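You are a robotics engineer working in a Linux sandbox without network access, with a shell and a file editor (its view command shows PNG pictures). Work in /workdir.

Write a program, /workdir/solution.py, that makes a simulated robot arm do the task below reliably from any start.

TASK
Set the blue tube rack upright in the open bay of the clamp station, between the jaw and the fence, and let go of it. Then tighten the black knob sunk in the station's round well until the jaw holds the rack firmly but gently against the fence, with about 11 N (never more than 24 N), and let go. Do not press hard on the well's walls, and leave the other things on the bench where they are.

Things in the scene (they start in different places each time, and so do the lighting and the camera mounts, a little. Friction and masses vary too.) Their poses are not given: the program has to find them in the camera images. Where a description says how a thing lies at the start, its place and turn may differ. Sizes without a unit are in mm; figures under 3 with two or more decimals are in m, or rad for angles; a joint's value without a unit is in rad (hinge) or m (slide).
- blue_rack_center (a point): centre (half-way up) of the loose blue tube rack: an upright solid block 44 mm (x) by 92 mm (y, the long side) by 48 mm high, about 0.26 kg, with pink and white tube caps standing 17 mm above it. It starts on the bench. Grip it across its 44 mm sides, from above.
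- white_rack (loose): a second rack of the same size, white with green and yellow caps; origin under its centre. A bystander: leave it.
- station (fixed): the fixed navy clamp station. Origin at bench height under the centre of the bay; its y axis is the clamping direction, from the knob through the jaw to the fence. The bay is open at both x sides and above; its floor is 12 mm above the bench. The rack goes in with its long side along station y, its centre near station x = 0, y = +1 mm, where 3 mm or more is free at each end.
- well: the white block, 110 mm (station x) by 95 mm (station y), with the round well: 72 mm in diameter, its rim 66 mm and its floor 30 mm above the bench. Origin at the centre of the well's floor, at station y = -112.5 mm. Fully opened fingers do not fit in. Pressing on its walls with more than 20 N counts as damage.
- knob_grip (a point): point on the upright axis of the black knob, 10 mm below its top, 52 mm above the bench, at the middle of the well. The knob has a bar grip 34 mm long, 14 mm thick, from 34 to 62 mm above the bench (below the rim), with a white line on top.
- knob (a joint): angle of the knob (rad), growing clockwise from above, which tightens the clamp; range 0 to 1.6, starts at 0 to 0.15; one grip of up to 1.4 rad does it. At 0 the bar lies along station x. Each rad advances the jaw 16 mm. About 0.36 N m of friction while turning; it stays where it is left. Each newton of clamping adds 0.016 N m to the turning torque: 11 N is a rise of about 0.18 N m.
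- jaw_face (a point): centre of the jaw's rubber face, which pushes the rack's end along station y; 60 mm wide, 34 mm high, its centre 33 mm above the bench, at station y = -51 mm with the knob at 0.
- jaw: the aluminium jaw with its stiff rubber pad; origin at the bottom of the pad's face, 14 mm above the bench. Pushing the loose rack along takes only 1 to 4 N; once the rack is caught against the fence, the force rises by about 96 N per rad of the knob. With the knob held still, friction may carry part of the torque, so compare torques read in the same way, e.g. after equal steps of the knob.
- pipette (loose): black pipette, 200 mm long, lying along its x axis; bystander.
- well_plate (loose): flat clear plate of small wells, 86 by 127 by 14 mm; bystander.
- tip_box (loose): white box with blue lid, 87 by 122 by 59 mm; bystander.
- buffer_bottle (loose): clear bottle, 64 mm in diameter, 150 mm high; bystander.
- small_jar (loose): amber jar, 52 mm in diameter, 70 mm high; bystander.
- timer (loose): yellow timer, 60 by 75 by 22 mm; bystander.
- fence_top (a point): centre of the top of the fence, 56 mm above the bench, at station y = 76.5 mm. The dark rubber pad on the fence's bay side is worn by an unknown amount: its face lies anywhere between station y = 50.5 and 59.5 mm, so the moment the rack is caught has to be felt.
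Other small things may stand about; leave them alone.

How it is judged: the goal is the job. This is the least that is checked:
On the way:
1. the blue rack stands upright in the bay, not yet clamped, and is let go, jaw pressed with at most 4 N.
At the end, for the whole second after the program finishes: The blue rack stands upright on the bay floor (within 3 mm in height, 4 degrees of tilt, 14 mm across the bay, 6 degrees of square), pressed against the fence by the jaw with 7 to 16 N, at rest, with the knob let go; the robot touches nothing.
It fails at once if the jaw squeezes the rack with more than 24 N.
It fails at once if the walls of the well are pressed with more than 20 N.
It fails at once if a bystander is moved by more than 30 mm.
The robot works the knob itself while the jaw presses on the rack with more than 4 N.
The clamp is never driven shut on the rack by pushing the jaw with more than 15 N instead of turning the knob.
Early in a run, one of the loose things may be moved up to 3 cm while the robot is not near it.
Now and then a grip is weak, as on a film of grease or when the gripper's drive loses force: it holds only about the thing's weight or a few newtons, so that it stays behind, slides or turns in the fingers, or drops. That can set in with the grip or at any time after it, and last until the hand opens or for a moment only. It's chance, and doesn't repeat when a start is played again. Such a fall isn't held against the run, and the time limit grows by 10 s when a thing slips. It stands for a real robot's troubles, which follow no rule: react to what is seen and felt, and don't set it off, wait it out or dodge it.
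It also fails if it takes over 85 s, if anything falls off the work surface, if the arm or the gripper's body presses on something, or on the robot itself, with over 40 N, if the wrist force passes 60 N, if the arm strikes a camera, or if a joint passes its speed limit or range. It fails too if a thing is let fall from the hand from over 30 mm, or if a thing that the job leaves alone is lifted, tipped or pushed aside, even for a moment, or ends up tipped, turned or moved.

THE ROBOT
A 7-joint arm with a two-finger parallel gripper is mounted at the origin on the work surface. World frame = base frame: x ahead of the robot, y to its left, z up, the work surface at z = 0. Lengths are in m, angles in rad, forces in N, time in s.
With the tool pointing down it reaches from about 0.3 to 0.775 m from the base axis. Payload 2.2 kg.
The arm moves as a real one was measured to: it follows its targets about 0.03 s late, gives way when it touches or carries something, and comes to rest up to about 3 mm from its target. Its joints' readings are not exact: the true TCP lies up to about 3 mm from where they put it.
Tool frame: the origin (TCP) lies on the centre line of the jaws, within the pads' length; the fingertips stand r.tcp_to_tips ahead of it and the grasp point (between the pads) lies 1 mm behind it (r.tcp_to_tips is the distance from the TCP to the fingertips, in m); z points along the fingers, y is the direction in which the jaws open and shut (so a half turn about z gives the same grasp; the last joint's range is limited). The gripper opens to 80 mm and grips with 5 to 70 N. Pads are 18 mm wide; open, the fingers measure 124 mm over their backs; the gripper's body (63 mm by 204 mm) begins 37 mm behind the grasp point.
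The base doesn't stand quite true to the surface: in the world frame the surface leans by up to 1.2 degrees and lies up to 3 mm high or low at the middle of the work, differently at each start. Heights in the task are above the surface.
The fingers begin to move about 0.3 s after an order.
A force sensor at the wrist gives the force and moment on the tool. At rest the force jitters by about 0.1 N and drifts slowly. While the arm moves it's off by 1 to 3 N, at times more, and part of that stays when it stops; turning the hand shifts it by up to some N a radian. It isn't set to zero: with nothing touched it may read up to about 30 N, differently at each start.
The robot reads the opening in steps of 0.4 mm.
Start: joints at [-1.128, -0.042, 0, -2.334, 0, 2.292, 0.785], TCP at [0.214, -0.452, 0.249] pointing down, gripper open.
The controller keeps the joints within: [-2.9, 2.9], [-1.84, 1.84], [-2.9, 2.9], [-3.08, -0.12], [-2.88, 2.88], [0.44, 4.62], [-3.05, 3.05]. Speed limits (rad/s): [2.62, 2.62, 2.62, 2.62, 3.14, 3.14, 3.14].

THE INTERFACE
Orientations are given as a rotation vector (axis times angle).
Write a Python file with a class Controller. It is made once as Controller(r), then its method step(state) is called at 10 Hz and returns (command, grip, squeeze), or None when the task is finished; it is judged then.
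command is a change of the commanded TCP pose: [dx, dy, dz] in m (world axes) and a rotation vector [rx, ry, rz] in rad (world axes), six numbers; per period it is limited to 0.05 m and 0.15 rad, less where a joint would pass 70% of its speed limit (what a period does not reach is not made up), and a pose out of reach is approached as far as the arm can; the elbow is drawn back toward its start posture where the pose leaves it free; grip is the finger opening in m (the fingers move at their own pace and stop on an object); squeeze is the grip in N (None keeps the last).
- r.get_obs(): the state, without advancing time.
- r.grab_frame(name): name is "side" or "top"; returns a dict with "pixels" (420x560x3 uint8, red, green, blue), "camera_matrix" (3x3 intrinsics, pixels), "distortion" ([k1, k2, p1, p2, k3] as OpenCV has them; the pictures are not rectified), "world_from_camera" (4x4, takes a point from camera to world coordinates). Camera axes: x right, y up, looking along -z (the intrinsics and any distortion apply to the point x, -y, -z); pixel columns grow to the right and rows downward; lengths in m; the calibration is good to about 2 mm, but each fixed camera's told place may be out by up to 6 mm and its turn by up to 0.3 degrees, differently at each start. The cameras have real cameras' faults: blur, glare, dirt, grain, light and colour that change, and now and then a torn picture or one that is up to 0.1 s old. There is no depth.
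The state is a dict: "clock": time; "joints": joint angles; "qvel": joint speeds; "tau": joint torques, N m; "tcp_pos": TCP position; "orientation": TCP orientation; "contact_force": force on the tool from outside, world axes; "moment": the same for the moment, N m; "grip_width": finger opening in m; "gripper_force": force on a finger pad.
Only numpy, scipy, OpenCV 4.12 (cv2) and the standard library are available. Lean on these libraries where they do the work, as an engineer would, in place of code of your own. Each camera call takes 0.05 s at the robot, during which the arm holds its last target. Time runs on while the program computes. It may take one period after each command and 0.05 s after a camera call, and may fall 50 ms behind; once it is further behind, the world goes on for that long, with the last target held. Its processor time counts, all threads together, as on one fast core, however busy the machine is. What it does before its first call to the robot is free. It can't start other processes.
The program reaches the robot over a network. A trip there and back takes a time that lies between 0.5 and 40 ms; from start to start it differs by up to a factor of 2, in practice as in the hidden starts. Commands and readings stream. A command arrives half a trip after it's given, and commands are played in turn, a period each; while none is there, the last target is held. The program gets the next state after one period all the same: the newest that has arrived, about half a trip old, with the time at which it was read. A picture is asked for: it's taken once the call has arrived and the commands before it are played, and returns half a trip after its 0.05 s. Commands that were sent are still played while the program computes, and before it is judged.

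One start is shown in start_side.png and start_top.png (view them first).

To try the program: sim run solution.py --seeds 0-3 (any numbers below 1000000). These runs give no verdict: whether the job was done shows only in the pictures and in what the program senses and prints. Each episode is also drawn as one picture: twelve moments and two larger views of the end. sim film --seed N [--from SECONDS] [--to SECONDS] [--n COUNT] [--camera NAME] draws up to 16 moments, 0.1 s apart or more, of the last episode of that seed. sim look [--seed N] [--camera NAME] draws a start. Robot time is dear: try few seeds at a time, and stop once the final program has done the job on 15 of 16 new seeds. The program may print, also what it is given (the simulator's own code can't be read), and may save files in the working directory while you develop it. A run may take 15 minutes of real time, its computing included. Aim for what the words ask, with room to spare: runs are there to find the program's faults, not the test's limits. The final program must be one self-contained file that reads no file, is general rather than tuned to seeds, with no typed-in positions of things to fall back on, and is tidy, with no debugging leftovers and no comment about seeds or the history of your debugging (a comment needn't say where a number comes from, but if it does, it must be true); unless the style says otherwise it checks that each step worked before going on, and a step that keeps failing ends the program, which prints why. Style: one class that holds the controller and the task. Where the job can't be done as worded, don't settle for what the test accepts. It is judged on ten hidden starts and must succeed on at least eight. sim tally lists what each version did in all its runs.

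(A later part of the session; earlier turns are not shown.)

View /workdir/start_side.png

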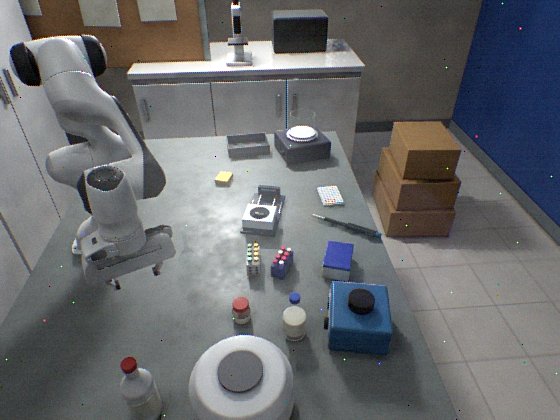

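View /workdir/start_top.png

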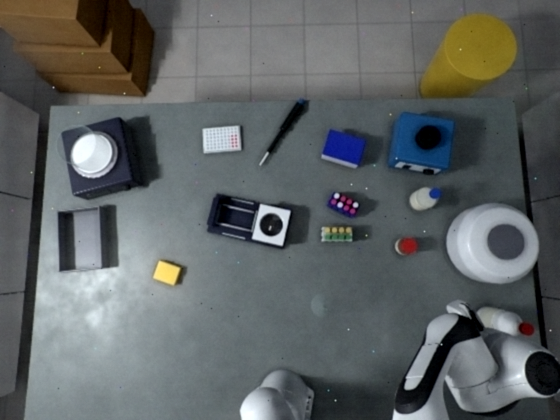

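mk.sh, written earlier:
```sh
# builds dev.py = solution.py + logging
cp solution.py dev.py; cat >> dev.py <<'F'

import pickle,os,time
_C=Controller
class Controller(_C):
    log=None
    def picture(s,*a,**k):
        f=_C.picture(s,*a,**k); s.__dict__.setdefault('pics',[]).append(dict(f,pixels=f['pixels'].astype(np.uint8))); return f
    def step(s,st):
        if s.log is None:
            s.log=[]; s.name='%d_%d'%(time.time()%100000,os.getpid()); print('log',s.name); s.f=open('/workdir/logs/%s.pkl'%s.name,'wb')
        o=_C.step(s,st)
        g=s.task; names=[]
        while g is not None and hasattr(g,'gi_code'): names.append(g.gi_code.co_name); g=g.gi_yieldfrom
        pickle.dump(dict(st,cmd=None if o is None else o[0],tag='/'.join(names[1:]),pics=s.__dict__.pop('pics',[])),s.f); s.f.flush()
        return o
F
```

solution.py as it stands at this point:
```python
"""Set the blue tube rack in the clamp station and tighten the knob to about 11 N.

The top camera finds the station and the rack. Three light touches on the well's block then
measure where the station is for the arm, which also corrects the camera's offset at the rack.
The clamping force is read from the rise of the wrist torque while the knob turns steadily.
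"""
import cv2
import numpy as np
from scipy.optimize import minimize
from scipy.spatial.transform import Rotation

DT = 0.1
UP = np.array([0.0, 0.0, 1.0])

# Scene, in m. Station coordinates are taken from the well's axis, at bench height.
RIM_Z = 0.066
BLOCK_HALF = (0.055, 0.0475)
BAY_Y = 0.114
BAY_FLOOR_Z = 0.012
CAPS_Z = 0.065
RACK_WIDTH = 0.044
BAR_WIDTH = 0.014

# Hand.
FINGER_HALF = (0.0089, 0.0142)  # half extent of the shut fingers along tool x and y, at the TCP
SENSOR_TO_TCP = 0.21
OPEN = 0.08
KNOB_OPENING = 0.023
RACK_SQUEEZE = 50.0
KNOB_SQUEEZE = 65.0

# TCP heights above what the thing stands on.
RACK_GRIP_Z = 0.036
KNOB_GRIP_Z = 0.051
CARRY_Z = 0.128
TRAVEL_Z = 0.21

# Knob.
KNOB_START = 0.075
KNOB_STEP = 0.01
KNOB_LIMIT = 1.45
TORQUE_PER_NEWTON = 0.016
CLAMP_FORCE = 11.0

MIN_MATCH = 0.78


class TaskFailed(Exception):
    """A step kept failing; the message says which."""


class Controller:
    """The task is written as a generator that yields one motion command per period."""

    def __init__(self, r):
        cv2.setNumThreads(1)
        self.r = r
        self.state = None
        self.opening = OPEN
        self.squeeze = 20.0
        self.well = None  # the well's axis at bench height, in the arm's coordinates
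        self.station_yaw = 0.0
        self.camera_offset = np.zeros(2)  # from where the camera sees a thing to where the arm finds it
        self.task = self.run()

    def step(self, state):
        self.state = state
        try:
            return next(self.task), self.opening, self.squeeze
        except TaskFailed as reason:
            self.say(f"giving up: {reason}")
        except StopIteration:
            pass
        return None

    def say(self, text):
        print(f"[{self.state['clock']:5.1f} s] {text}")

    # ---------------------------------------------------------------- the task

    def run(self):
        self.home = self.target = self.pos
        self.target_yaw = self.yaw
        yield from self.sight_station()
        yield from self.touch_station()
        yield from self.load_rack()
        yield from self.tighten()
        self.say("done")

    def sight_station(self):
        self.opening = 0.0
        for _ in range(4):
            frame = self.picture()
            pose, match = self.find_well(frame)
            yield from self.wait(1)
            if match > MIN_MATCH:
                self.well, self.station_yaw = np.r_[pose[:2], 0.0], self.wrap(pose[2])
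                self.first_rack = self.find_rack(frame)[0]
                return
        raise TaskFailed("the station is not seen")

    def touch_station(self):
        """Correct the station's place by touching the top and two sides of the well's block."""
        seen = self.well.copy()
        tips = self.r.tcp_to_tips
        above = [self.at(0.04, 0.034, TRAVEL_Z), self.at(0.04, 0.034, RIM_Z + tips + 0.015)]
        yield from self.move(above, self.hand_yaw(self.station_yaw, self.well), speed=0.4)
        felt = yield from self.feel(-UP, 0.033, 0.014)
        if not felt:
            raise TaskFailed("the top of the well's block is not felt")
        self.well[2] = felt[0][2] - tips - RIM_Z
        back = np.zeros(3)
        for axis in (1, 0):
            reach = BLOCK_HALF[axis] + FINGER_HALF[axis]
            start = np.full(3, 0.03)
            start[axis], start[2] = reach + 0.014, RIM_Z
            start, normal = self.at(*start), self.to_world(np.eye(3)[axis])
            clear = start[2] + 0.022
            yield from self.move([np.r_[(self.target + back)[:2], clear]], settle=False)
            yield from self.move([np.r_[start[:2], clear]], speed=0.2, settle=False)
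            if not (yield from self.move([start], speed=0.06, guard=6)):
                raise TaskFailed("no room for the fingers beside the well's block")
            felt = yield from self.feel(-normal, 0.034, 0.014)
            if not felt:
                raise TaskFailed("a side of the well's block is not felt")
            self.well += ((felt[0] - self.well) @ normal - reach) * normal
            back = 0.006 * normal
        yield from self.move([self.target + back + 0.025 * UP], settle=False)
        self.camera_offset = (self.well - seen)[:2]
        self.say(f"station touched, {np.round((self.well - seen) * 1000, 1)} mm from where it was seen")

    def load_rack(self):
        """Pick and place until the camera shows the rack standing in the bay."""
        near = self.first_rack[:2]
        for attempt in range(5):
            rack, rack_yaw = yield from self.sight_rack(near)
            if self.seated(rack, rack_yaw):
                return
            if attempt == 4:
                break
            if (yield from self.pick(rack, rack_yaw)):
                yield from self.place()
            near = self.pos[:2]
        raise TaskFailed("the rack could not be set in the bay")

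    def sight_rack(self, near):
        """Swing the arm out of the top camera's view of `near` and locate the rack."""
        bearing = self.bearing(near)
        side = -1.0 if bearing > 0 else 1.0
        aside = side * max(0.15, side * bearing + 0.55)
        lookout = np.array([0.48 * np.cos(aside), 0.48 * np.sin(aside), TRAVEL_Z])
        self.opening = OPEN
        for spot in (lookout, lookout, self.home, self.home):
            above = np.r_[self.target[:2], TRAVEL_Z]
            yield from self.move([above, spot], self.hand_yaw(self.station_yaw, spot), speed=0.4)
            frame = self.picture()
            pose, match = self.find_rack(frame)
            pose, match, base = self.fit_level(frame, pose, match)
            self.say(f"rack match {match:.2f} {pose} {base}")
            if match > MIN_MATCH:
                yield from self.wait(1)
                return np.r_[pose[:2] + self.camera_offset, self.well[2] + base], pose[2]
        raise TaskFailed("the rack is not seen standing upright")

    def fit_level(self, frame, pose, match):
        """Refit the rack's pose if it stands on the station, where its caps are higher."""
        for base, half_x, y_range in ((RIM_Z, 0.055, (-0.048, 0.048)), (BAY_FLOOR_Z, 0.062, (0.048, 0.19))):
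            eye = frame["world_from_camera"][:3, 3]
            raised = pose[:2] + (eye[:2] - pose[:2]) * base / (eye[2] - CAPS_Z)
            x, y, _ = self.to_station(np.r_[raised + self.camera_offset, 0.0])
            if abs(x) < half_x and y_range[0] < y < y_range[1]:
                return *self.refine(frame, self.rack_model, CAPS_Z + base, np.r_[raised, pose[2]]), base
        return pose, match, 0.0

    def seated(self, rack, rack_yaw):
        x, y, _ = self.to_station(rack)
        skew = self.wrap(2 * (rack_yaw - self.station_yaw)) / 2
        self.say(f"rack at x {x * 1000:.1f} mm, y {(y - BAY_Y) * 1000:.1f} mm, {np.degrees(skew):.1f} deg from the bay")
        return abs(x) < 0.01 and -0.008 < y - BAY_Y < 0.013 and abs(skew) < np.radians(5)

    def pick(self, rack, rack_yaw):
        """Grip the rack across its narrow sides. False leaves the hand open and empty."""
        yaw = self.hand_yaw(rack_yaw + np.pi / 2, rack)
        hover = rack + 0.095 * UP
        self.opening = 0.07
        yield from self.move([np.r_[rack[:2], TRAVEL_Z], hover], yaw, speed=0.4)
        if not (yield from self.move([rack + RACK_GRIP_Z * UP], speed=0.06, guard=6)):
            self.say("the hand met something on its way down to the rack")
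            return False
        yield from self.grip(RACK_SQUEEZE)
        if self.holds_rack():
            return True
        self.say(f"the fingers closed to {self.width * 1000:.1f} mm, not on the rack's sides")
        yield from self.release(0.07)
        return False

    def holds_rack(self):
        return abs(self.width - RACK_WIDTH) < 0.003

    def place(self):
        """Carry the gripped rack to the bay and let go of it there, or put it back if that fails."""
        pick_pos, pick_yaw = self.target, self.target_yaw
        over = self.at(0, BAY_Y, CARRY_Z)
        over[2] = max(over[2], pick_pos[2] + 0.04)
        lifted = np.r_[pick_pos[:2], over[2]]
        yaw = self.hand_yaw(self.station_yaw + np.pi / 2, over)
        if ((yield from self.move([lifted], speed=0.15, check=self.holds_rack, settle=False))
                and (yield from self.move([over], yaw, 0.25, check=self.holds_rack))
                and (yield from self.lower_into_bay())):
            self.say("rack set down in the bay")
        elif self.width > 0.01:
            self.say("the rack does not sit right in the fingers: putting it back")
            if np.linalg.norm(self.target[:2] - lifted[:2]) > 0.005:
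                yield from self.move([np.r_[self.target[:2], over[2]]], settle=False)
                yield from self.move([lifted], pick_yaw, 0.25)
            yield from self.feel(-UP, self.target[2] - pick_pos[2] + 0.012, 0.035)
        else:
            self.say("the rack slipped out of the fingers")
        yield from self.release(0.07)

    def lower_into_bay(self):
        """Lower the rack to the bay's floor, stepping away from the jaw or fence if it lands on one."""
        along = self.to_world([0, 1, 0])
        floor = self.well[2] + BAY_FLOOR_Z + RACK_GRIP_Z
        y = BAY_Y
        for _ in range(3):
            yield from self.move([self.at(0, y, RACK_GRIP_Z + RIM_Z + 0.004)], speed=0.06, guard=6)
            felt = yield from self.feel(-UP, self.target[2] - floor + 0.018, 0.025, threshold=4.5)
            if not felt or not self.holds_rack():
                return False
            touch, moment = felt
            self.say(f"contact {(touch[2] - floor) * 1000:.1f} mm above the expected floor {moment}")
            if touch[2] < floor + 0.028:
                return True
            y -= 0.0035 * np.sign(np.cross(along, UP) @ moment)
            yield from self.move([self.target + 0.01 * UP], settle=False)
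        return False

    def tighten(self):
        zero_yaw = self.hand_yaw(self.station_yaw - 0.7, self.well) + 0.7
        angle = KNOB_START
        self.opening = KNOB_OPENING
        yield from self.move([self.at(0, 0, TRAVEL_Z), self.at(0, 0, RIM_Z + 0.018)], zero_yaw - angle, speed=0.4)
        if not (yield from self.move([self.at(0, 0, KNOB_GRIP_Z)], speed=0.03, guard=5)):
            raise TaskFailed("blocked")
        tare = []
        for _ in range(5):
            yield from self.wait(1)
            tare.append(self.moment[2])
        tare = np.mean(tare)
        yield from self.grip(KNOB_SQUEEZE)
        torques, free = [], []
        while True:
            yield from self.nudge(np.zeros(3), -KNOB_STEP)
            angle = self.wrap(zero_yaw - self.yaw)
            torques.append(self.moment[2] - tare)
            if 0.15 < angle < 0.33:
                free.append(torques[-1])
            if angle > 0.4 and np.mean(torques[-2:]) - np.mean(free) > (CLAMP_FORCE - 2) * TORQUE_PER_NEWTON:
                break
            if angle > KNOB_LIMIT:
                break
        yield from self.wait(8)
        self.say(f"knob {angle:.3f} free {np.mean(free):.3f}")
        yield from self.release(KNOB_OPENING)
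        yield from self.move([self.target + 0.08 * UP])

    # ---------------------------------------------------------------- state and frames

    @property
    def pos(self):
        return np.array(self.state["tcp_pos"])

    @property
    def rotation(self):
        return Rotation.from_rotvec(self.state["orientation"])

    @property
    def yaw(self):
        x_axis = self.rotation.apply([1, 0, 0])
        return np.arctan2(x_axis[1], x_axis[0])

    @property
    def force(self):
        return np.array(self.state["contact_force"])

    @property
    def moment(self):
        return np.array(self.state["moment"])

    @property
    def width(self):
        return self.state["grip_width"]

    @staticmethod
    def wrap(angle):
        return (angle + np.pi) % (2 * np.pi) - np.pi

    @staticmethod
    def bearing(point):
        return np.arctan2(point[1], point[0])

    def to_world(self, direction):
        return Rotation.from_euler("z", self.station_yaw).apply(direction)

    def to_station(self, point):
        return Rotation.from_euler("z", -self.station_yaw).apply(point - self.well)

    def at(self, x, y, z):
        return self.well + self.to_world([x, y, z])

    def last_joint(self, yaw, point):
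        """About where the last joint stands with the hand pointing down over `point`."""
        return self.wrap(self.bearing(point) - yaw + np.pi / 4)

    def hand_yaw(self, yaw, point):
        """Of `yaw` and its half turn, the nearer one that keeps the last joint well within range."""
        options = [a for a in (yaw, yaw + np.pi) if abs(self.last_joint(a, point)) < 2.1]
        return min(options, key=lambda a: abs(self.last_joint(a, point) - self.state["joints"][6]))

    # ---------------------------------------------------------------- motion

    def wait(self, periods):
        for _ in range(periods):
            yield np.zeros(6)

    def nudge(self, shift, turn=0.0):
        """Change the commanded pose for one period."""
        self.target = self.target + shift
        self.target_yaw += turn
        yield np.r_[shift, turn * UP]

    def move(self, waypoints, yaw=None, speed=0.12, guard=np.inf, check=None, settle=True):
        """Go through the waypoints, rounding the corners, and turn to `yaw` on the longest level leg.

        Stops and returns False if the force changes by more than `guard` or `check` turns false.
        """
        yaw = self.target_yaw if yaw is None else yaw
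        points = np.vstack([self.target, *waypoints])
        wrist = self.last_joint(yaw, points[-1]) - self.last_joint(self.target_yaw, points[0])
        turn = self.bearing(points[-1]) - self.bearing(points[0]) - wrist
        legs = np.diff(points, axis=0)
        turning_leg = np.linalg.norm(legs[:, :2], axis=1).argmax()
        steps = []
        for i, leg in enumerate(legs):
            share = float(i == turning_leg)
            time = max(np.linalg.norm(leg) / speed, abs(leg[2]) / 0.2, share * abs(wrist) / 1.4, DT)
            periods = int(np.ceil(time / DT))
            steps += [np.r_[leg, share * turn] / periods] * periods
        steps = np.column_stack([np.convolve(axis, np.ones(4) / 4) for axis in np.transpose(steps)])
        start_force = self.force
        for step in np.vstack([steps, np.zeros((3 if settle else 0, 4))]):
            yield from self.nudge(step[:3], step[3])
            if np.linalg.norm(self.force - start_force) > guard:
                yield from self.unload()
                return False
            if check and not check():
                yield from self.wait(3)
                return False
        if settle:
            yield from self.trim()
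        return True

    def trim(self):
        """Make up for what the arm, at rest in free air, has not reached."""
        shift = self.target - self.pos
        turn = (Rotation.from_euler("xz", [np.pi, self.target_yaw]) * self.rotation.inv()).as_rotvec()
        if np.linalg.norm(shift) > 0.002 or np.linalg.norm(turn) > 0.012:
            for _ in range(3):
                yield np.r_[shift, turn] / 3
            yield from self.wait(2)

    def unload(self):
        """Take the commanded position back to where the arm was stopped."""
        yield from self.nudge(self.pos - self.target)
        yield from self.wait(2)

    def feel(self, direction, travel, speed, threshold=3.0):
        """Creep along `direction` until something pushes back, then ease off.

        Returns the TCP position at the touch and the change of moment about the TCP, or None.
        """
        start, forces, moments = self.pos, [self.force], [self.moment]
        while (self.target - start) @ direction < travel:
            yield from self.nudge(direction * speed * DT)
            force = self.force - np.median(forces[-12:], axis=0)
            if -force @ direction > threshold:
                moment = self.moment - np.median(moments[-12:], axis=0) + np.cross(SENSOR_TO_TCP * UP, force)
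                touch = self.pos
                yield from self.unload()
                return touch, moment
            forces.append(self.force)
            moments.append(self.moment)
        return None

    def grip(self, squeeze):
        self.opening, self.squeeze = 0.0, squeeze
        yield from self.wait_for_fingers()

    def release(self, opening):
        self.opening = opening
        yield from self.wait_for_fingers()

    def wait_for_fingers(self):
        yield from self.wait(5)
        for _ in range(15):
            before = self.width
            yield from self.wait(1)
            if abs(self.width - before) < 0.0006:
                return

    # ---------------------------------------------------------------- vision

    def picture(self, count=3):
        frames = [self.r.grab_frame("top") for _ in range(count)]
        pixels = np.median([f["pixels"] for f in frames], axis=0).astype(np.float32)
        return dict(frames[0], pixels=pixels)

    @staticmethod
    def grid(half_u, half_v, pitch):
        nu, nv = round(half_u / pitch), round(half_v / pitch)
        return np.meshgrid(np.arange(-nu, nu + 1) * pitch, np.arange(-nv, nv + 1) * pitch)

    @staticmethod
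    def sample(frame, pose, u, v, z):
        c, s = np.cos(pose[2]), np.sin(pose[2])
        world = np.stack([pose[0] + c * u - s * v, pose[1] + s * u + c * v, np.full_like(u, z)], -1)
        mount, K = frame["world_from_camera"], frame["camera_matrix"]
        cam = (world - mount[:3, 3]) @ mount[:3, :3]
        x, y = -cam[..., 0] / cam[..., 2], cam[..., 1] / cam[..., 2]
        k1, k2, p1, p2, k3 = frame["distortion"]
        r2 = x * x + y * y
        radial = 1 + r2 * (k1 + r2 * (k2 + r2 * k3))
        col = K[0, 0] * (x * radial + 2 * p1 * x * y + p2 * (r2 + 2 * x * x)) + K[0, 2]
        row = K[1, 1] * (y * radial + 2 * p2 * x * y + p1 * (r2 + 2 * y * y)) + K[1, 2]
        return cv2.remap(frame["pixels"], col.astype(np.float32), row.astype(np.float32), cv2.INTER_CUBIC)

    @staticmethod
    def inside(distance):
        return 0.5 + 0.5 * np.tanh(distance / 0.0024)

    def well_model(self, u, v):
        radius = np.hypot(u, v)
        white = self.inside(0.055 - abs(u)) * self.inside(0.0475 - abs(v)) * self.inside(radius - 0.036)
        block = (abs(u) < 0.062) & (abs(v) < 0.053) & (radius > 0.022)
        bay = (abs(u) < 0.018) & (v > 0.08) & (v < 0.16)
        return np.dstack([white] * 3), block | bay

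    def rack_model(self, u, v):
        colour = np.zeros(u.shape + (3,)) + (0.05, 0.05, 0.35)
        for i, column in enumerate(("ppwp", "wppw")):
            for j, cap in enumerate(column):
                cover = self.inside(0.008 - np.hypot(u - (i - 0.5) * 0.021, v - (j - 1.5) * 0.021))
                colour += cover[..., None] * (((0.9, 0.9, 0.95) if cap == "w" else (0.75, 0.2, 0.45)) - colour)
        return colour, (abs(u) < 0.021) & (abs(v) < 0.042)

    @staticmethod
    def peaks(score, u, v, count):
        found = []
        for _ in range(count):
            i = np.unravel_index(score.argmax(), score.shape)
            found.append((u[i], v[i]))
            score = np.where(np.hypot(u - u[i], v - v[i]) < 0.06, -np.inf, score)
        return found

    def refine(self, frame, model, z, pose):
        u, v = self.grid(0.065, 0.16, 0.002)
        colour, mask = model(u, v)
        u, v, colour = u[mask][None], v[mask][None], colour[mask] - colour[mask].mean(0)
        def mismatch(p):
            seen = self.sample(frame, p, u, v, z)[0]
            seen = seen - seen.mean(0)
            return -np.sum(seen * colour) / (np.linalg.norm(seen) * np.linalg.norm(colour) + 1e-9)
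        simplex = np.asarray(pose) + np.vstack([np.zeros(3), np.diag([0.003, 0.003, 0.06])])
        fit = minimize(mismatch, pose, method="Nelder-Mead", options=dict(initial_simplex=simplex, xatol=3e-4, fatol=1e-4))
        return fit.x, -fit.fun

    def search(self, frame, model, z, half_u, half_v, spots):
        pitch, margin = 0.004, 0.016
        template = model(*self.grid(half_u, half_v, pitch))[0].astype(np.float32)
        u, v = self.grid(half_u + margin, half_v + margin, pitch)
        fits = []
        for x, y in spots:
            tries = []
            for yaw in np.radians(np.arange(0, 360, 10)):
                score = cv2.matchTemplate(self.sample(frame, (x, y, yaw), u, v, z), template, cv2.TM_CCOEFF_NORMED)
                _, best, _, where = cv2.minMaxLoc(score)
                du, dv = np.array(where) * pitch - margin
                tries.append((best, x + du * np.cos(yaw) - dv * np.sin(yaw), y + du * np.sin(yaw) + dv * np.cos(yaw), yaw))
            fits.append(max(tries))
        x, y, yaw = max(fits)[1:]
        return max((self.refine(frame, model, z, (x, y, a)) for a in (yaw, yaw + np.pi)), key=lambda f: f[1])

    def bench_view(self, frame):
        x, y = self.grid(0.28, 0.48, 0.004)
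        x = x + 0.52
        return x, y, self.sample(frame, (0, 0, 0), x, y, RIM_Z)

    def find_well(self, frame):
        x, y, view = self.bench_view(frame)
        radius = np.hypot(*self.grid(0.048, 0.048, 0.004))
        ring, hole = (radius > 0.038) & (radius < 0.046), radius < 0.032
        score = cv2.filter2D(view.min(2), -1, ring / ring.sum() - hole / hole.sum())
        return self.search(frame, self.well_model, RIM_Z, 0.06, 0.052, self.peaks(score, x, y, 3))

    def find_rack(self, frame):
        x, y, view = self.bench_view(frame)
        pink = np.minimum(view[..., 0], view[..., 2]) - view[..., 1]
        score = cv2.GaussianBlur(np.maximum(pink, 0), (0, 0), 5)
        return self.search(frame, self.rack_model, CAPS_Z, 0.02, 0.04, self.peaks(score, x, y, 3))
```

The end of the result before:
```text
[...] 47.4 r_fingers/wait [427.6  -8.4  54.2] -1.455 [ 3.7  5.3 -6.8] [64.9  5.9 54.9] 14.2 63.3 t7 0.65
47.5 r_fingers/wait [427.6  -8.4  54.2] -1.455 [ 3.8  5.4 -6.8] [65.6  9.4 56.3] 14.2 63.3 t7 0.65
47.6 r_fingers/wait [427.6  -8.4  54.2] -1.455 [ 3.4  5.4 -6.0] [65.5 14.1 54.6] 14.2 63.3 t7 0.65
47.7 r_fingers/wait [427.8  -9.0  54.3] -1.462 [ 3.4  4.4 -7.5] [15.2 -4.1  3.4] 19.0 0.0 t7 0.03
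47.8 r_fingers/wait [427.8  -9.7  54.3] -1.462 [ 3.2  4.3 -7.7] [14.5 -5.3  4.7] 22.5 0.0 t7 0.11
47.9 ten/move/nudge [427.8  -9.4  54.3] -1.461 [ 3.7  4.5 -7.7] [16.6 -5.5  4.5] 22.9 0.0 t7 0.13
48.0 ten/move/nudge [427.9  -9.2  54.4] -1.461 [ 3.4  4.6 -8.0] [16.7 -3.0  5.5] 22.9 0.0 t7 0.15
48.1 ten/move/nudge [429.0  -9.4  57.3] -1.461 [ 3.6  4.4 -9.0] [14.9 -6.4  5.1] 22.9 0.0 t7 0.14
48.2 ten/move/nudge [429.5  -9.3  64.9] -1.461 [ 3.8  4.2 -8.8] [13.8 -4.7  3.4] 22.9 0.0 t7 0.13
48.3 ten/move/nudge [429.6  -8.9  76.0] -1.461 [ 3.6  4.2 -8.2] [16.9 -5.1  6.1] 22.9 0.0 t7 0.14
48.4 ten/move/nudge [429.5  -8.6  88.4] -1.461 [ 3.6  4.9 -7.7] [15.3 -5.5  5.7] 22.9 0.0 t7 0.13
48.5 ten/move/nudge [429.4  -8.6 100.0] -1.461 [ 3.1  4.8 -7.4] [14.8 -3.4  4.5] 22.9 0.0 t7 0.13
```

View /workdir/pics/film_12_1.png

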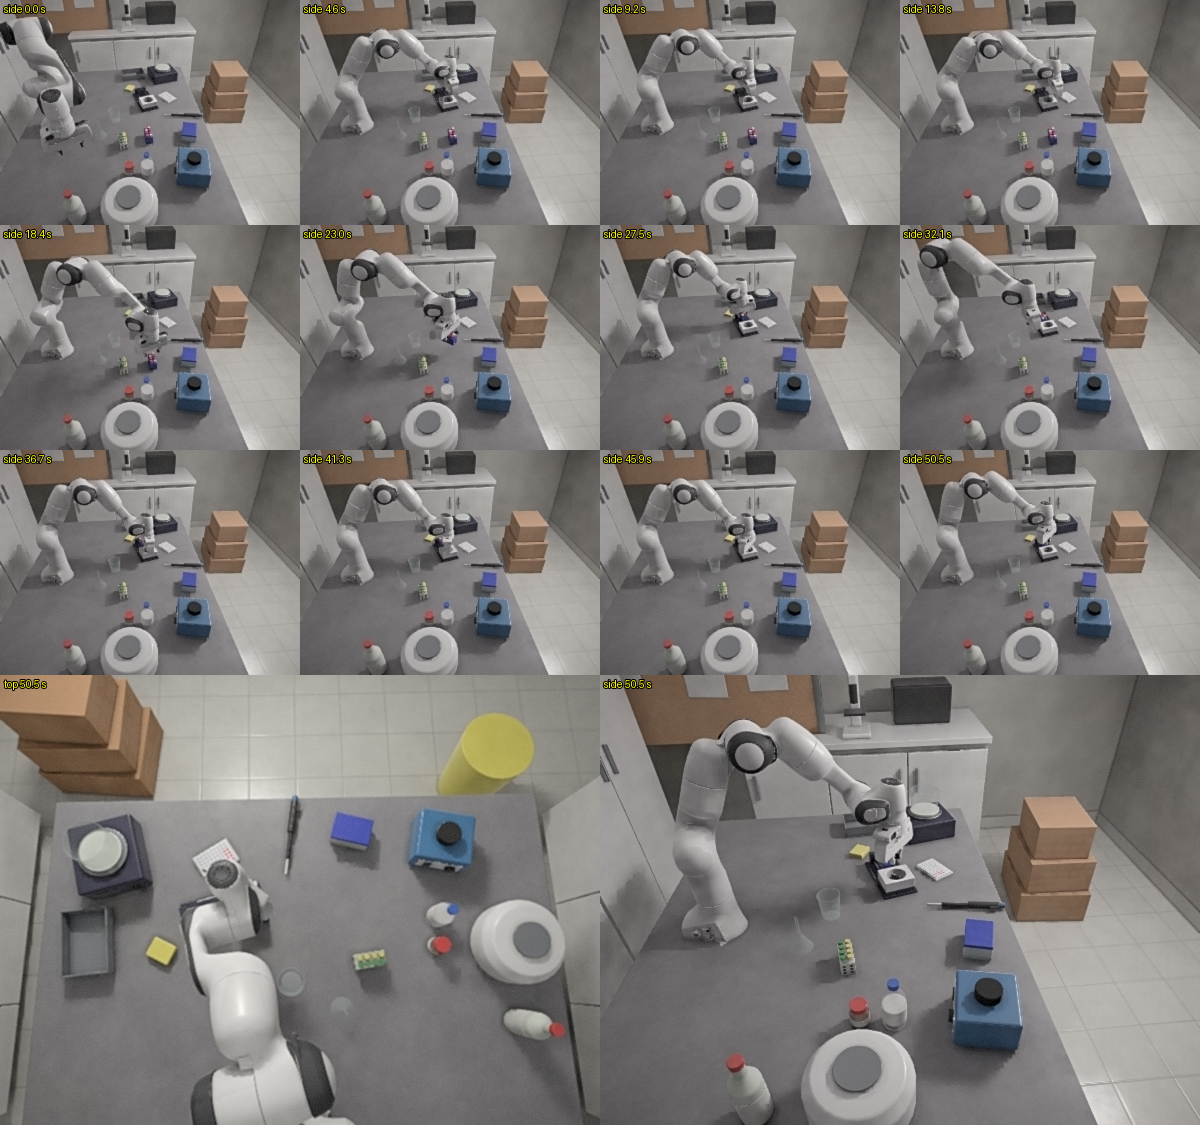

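```bash
cd /workdir; python3 - <<'E'
s=open('solution.py').read()
a=s.index('    def tighten(self');b=s.index('    # ---------------------------------------------------------------- state')
s=s[:a]+'''    def tighten(self):
        """Turn the knob until the torque has risen by the clamping force, gripping anew if it slips."""
        self.knob_zero_yaw = self.hand_yaw(self.station_yaw - KNOB_LIMIT / 2, self.well) + KNOB_LIMIT / 2
        yield from self.reach_knob()
        for _ in range(4):
            readings = []
            for _ in range(5):
                yield from self.wait(1)
                readings.append(self.moment[2])
            yield from self.grip(KNOB_SQUEEZE)
            clamp_force = yield from self.turn_knob(np.mean(readings))
            yield from self.release(KNOB_OPENING)
            if clamp_force is not None:
                break
            self.say("the grip on the knob is weak: gripping again")
            yield from self.move([self.target], self.knob_zero_yaw - self.knob_angle, settle=False)
        let_go = self.width > BAR_WIDTH + 0.004
        if not (let_go and (yield from self.move([self.target + 0.07 * UP], speed=0.08, guard=12))):
            raise TaskFailed("the hand does not come free of the knob")
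        if clamp_force is None:
            raise TaskFailed("the grip on the knob keeps failing")
        self.say(f"clamped with {clamp_force:.1f} N at a knob angle of {self.knob_angle:.2f} rad")
        if self.knob_angle < EARLIEST_CLAMP:
            raise TaskFailed("the clamp closed too early: the rack cannot be standing square in it")

    def reach_knob(self):
        """Lower the part-opened fingers around the knob's bar, shifting a little if they are stopped."""
        self.opening = KNOB_OPENING
        hover = RIM_Z + 0.02
        above = [self.at(0, 0, TRAVEL_Z), self.at(0, 0, hover + 0.012)]
        yield from self.move(above, self.knob_zero_yaw - self.knob_angle, speed=0.4, settle=False)
        for shift in (0.0, 0.003, -0.003):
            yield from self.move([self.at(0, shift, hover)], speed=0.06)
            yield from self.trim()
            if (yield from self.move([self.at(0, shift, KNOB_GRIP_Z)], speed=0.03, guard=5)):
                return
            self.say("the fingers were stopped on their way into the well")
            yield from self.move([np.r_[self.target[:2], self.well[2] + hover]], settle=False)
        raise TaskFailed("the fingers do not get down around the knob")

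    def holds_knob(self):
        return abs(self.width - BAR_WIDTH) < 0.0012 and self.state["gripper_force"] > 0.6 * KNOB_SQUEEZE

    def turn_knob(self, torque_zero):
        """Turn the gripped knob. Returns the clamping force reached, or None if the grip gives way."""
        torques, force = [], 0.0
        while self.holds_knob():
            self.knob_angle = self.wrap(self.knob_zero_yaw - self.yaw)
            torques.append(self.moment[2] - torque_zero)
            wound_up = len(torques) > 4
            if len(self.free_torques) < 20:
                self.free_torques += torques[-1:] if wound_up else []
            elif wound_up:
                force = (np.mean(torques[-3:]) - np.median(self.free_torques)) / TORQUE_PER_NEWTON
            if force > CLAMP_FORCE - 0.5:
                for _ in range(3):
                    yield from self.wait(1)
                    torques.append(self.moment[2] - torque_zero)
                return (np.mean(torques[-3:]) - np.median(self.free_torques)) / TORQUE_PER_NEWTON
            if self.knob_angle > KNOB_LIMIT or torques[-1] > MAX_TORQUE:
                yield from self.release(KNOB_OPENING)
                yield from self.move([self.target + 0.07 * UP], speed=0.08, guard=12)
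                raise TaskFailed("the knob is jammed, or the jaw has not caught the rack")
            careful = force > 5 or (not wound_up and self.knob_angle > EARLIEST_CLAMP)
            yield from self.nudge(np.zeros(3), -KNOB_STEP * (0.5 if careful else 1.0))
        return None

'''+s[b:]
s=s.replace('''        self.task = self.run()
''','''        self.home = None
        self.target = None  # commanded TCP position
        self.target_yaw = 0.0
        self.knob_zero_yaw = 0.0  # the hand's yaw when square to the bar at knob angle 0
        self.knob_angle = KNOB_START
        self.free_torques = []  # turning torques before the jaw reaches the rack
        self.task = self.run()
''')
s=s.replace('''KNOB_LIMIT = 1.45
''','''KNOB_LIMIT = 1.45
EARLIEST_CLAMP = 0.5
MAX_TORQUE = 0.75
''')
s=s.replace('''        if settle:
            yield from self.trim()
        return True
''','''        return True
''')
a=s.index('    def trim(self');b=s.index('    def unload')
s=s[:a]+'''    def trim(self):
        """Make up for what the arm, at rest in free air, has not reached."""
        shift = self.target - self.pos
        turn = (Rotation.from_euler("xz", [np.pi, self.target_yaw]) * self.rotation.inv()).as_rotvec()
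        if np.linalg.norm(shift[:2]) > 0.001 or abs(shift[2]) > 0.002 or np.linalg.norm(turn) > 0.01:
            for _ in range(2):
                yield np.r_[shift, turn] / 2
            yield from self.wait(2)

'''+s[b:]
s=s.replace('''        hover = rack + 0.095 * UP
        self.opening = 0.07
        yield from self.move([np.r_[rack[:2], TRAVEL_Z], hover], yaw, speed=0.4)
''','''        self.opening = RACK_OPENING
        yield from self.move([np.r_[rack[:2], TRAVEL_Z + base], rack + 0.1 * UP], yaw, speed=0.4, settle=False)
        yield from self.move([rack + 0.085 * UP], speed=0.06)
        yield from self.trim()
'''.replace(' + base',''))
s=s.replace("self.release(0.07)","self.release(RACK_OPENING)").replace("KNOB_OPENING = 0.023","RACK_OPENING = 0.064\nKNOB_OPENING = 0.023").replace("RACK_GRIP_Z = 0.036","RACK_GRIP_Z = 0.037")
s=s.replace("self.move([over], yaw, 0.25, check=self.holds_rack))","self.move([over], yaw, 0.25, check=self.holds_rack, settle=False))")
s=s.replace('''            yield from self.move([self.at(0, y, RACK_GRIP_Z + RIM_Z + 0.004)], speed=0.06, guard=6)
''','''            hover = self.at(0, y, RACK_GRIP_Z + RIM_Z + 0.004)
            if not (yield from self.move([hover], speed=0.06, guard=8, check=self.holds_rack)):
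                return False
            yield from self.trim()
''')
open('solution.py','w').write(s)
E
sh mk.sh; sim run dev.py --seeds 2-5
```

```text
seed 2: ran (49.69 s, 0.87 s of it while the program computed)
  peaks (forces smoothed over 0.04 s; joint_speed as a share of its limit): {'wrist_N': 9.27, 'joint_speed': 0.47}
  printed:
    log 27395_8544
    [ 13.5 s] station touched, [-6.4  0.9 -1.8] mm from where it was seen
    [ 15.2 s] rack match 0.87 [ 0.67576884 -0.22787982  6.0735764 ] 0.0
    [ 15.8 s] rack at x 276.2 mm, y -213.2 mm, 2.0 deg from the bay
    [ 28.0 s] contact 6.4 mm above the expected floor [0.14735099 0.05996241 0.04471834]
    [ 28.0 s] rack set down in the bay
    [ 31.0 s] rack match 0.93 [0.46172761 0.04749423 6.03555987] 0.012
    [ 31.5 s] rack at x 1.7 mm, y 1.9 mm, -0.1 deg from the bay
    [ 48.4 s] clamped with 10.3 N at a knob angle of 0.93 rad
    [ 48.4 s] done
seed 3: ran (50.7 s, 0.77 s of it while the program computed)
  peaks (forces smoothed over 0.04 s; joint_speed as a share of its limit): {'wrist_N': 6.61, 'joint_speed': 0.51}
  printed:
    log 27395_8543
    [ 12.6 s] station touched, [-0.1  5.7 -2.3] mm from where it was seen
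    [ 14.2 s] rack match 0.89 [ 0.61989852 -0.26556932  3.80152044] 0.0
    [ 14.8 s] rack at x 54.3 mm, y -350.7 mm, 34.6 deg from the bay
    [ 26.6 s] contact 1.7 mm above the expected floor [-0.06539582 -0.10225275 -0.01764804]
    [ 26.6 s] rack set down in the bay
    [ 29.7 s] rack match 0.93 [0.54598619 0.0834721  0.05637647] 0.012
    [ 30.3 s] rack at x 0.0 mm, y 1.9 mm, 0.0 deg from the bay
    [ 49.4 s] clamped with 10.9 N at a knob angle of 1.12 rad
    [ 49.4 s] done
seed 4: ran (52.43 s, 1.25 s of it while the program computed)
  peaks (forces smoothed over 0.04 s; joint_speed as a share of its limit): {'wrist_N': 5.66, 'joint_speed': 0.6}
  printed:
    log 27395_8547
    [ 12.5 s] station touched, [6.  2.9 1.9] mm from where it was seen
    [ 14.4 s] rack match 0.90 [ 0.61004023 -0.29747233  4.17135545] 0.0
    [ 15.0 s] rack at x 43.3 mm, y -350.7 mm, 73.6 deg from the bay
    [ 27.1 s] contact -1.3 mm above the expected floor [0.12442431 0.1842044  0.01859018]
    [ 27.1 s] rack set down in the bay
    [ 30.3 s] rack match 0.92 [0.65917005 0.05446101 6.02632539] 0.012
    [ 31.0 s] rack at x 2.2 mm, y 2.2 mm, -0.1 deg from the bay
    [ 51.1 s] clamped with 10.4 N at a knob angle of 1.22 rad
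    [ 51.1 s] done
seed 5: ran (53.88 s, 0.88 s of it while the program computed)
  peaks (forces smoothed over 0.04 s; joint_speed as a share of its limit): {'wrist_N': 7.47, 'joint_speed': 0.52}
  printed:
    log 27395_8545
    [ 12.7 s] station touched, [ 0.9  2.9 -0.1] mm from where it was seen
    [ 14.4 s] rack match 0.92 [ 0.36701742 -0.14025924  6.11080962] 0.0
    [ 14.9 s] rack at x -182.9 mm, y -295.5 mm, -2.2 deg from the bay
    [ 27.0 s] contact 5.2 mm above the expected floor [0.074554   0.19535488 0.00430852]
    [ 27.0 s] rack set down in the bay
    [ 30.0 s] rack match 0.89 [0.58937195 0.12565781 6.14591348] 0.012
    [ 30.6 s] rack at x 1.8 mm, y -2.1 mm, -0.2 deg from the bay
    [ 52.6 s] clamped with 10.6 N at a knob angle of 1.40 rad
    [ 52.6 s] done
seed 2 drawn, picture: /workdir/pics/film_16_2.png
seed 3 drawn, picture: /workdir/pics/film_16_3.png
seed 4 drawn, picture: /workdir/pics/film_16_4.png
seed 5 drawn, picture: /workdir/pics/film_16_5.png
4 run
```

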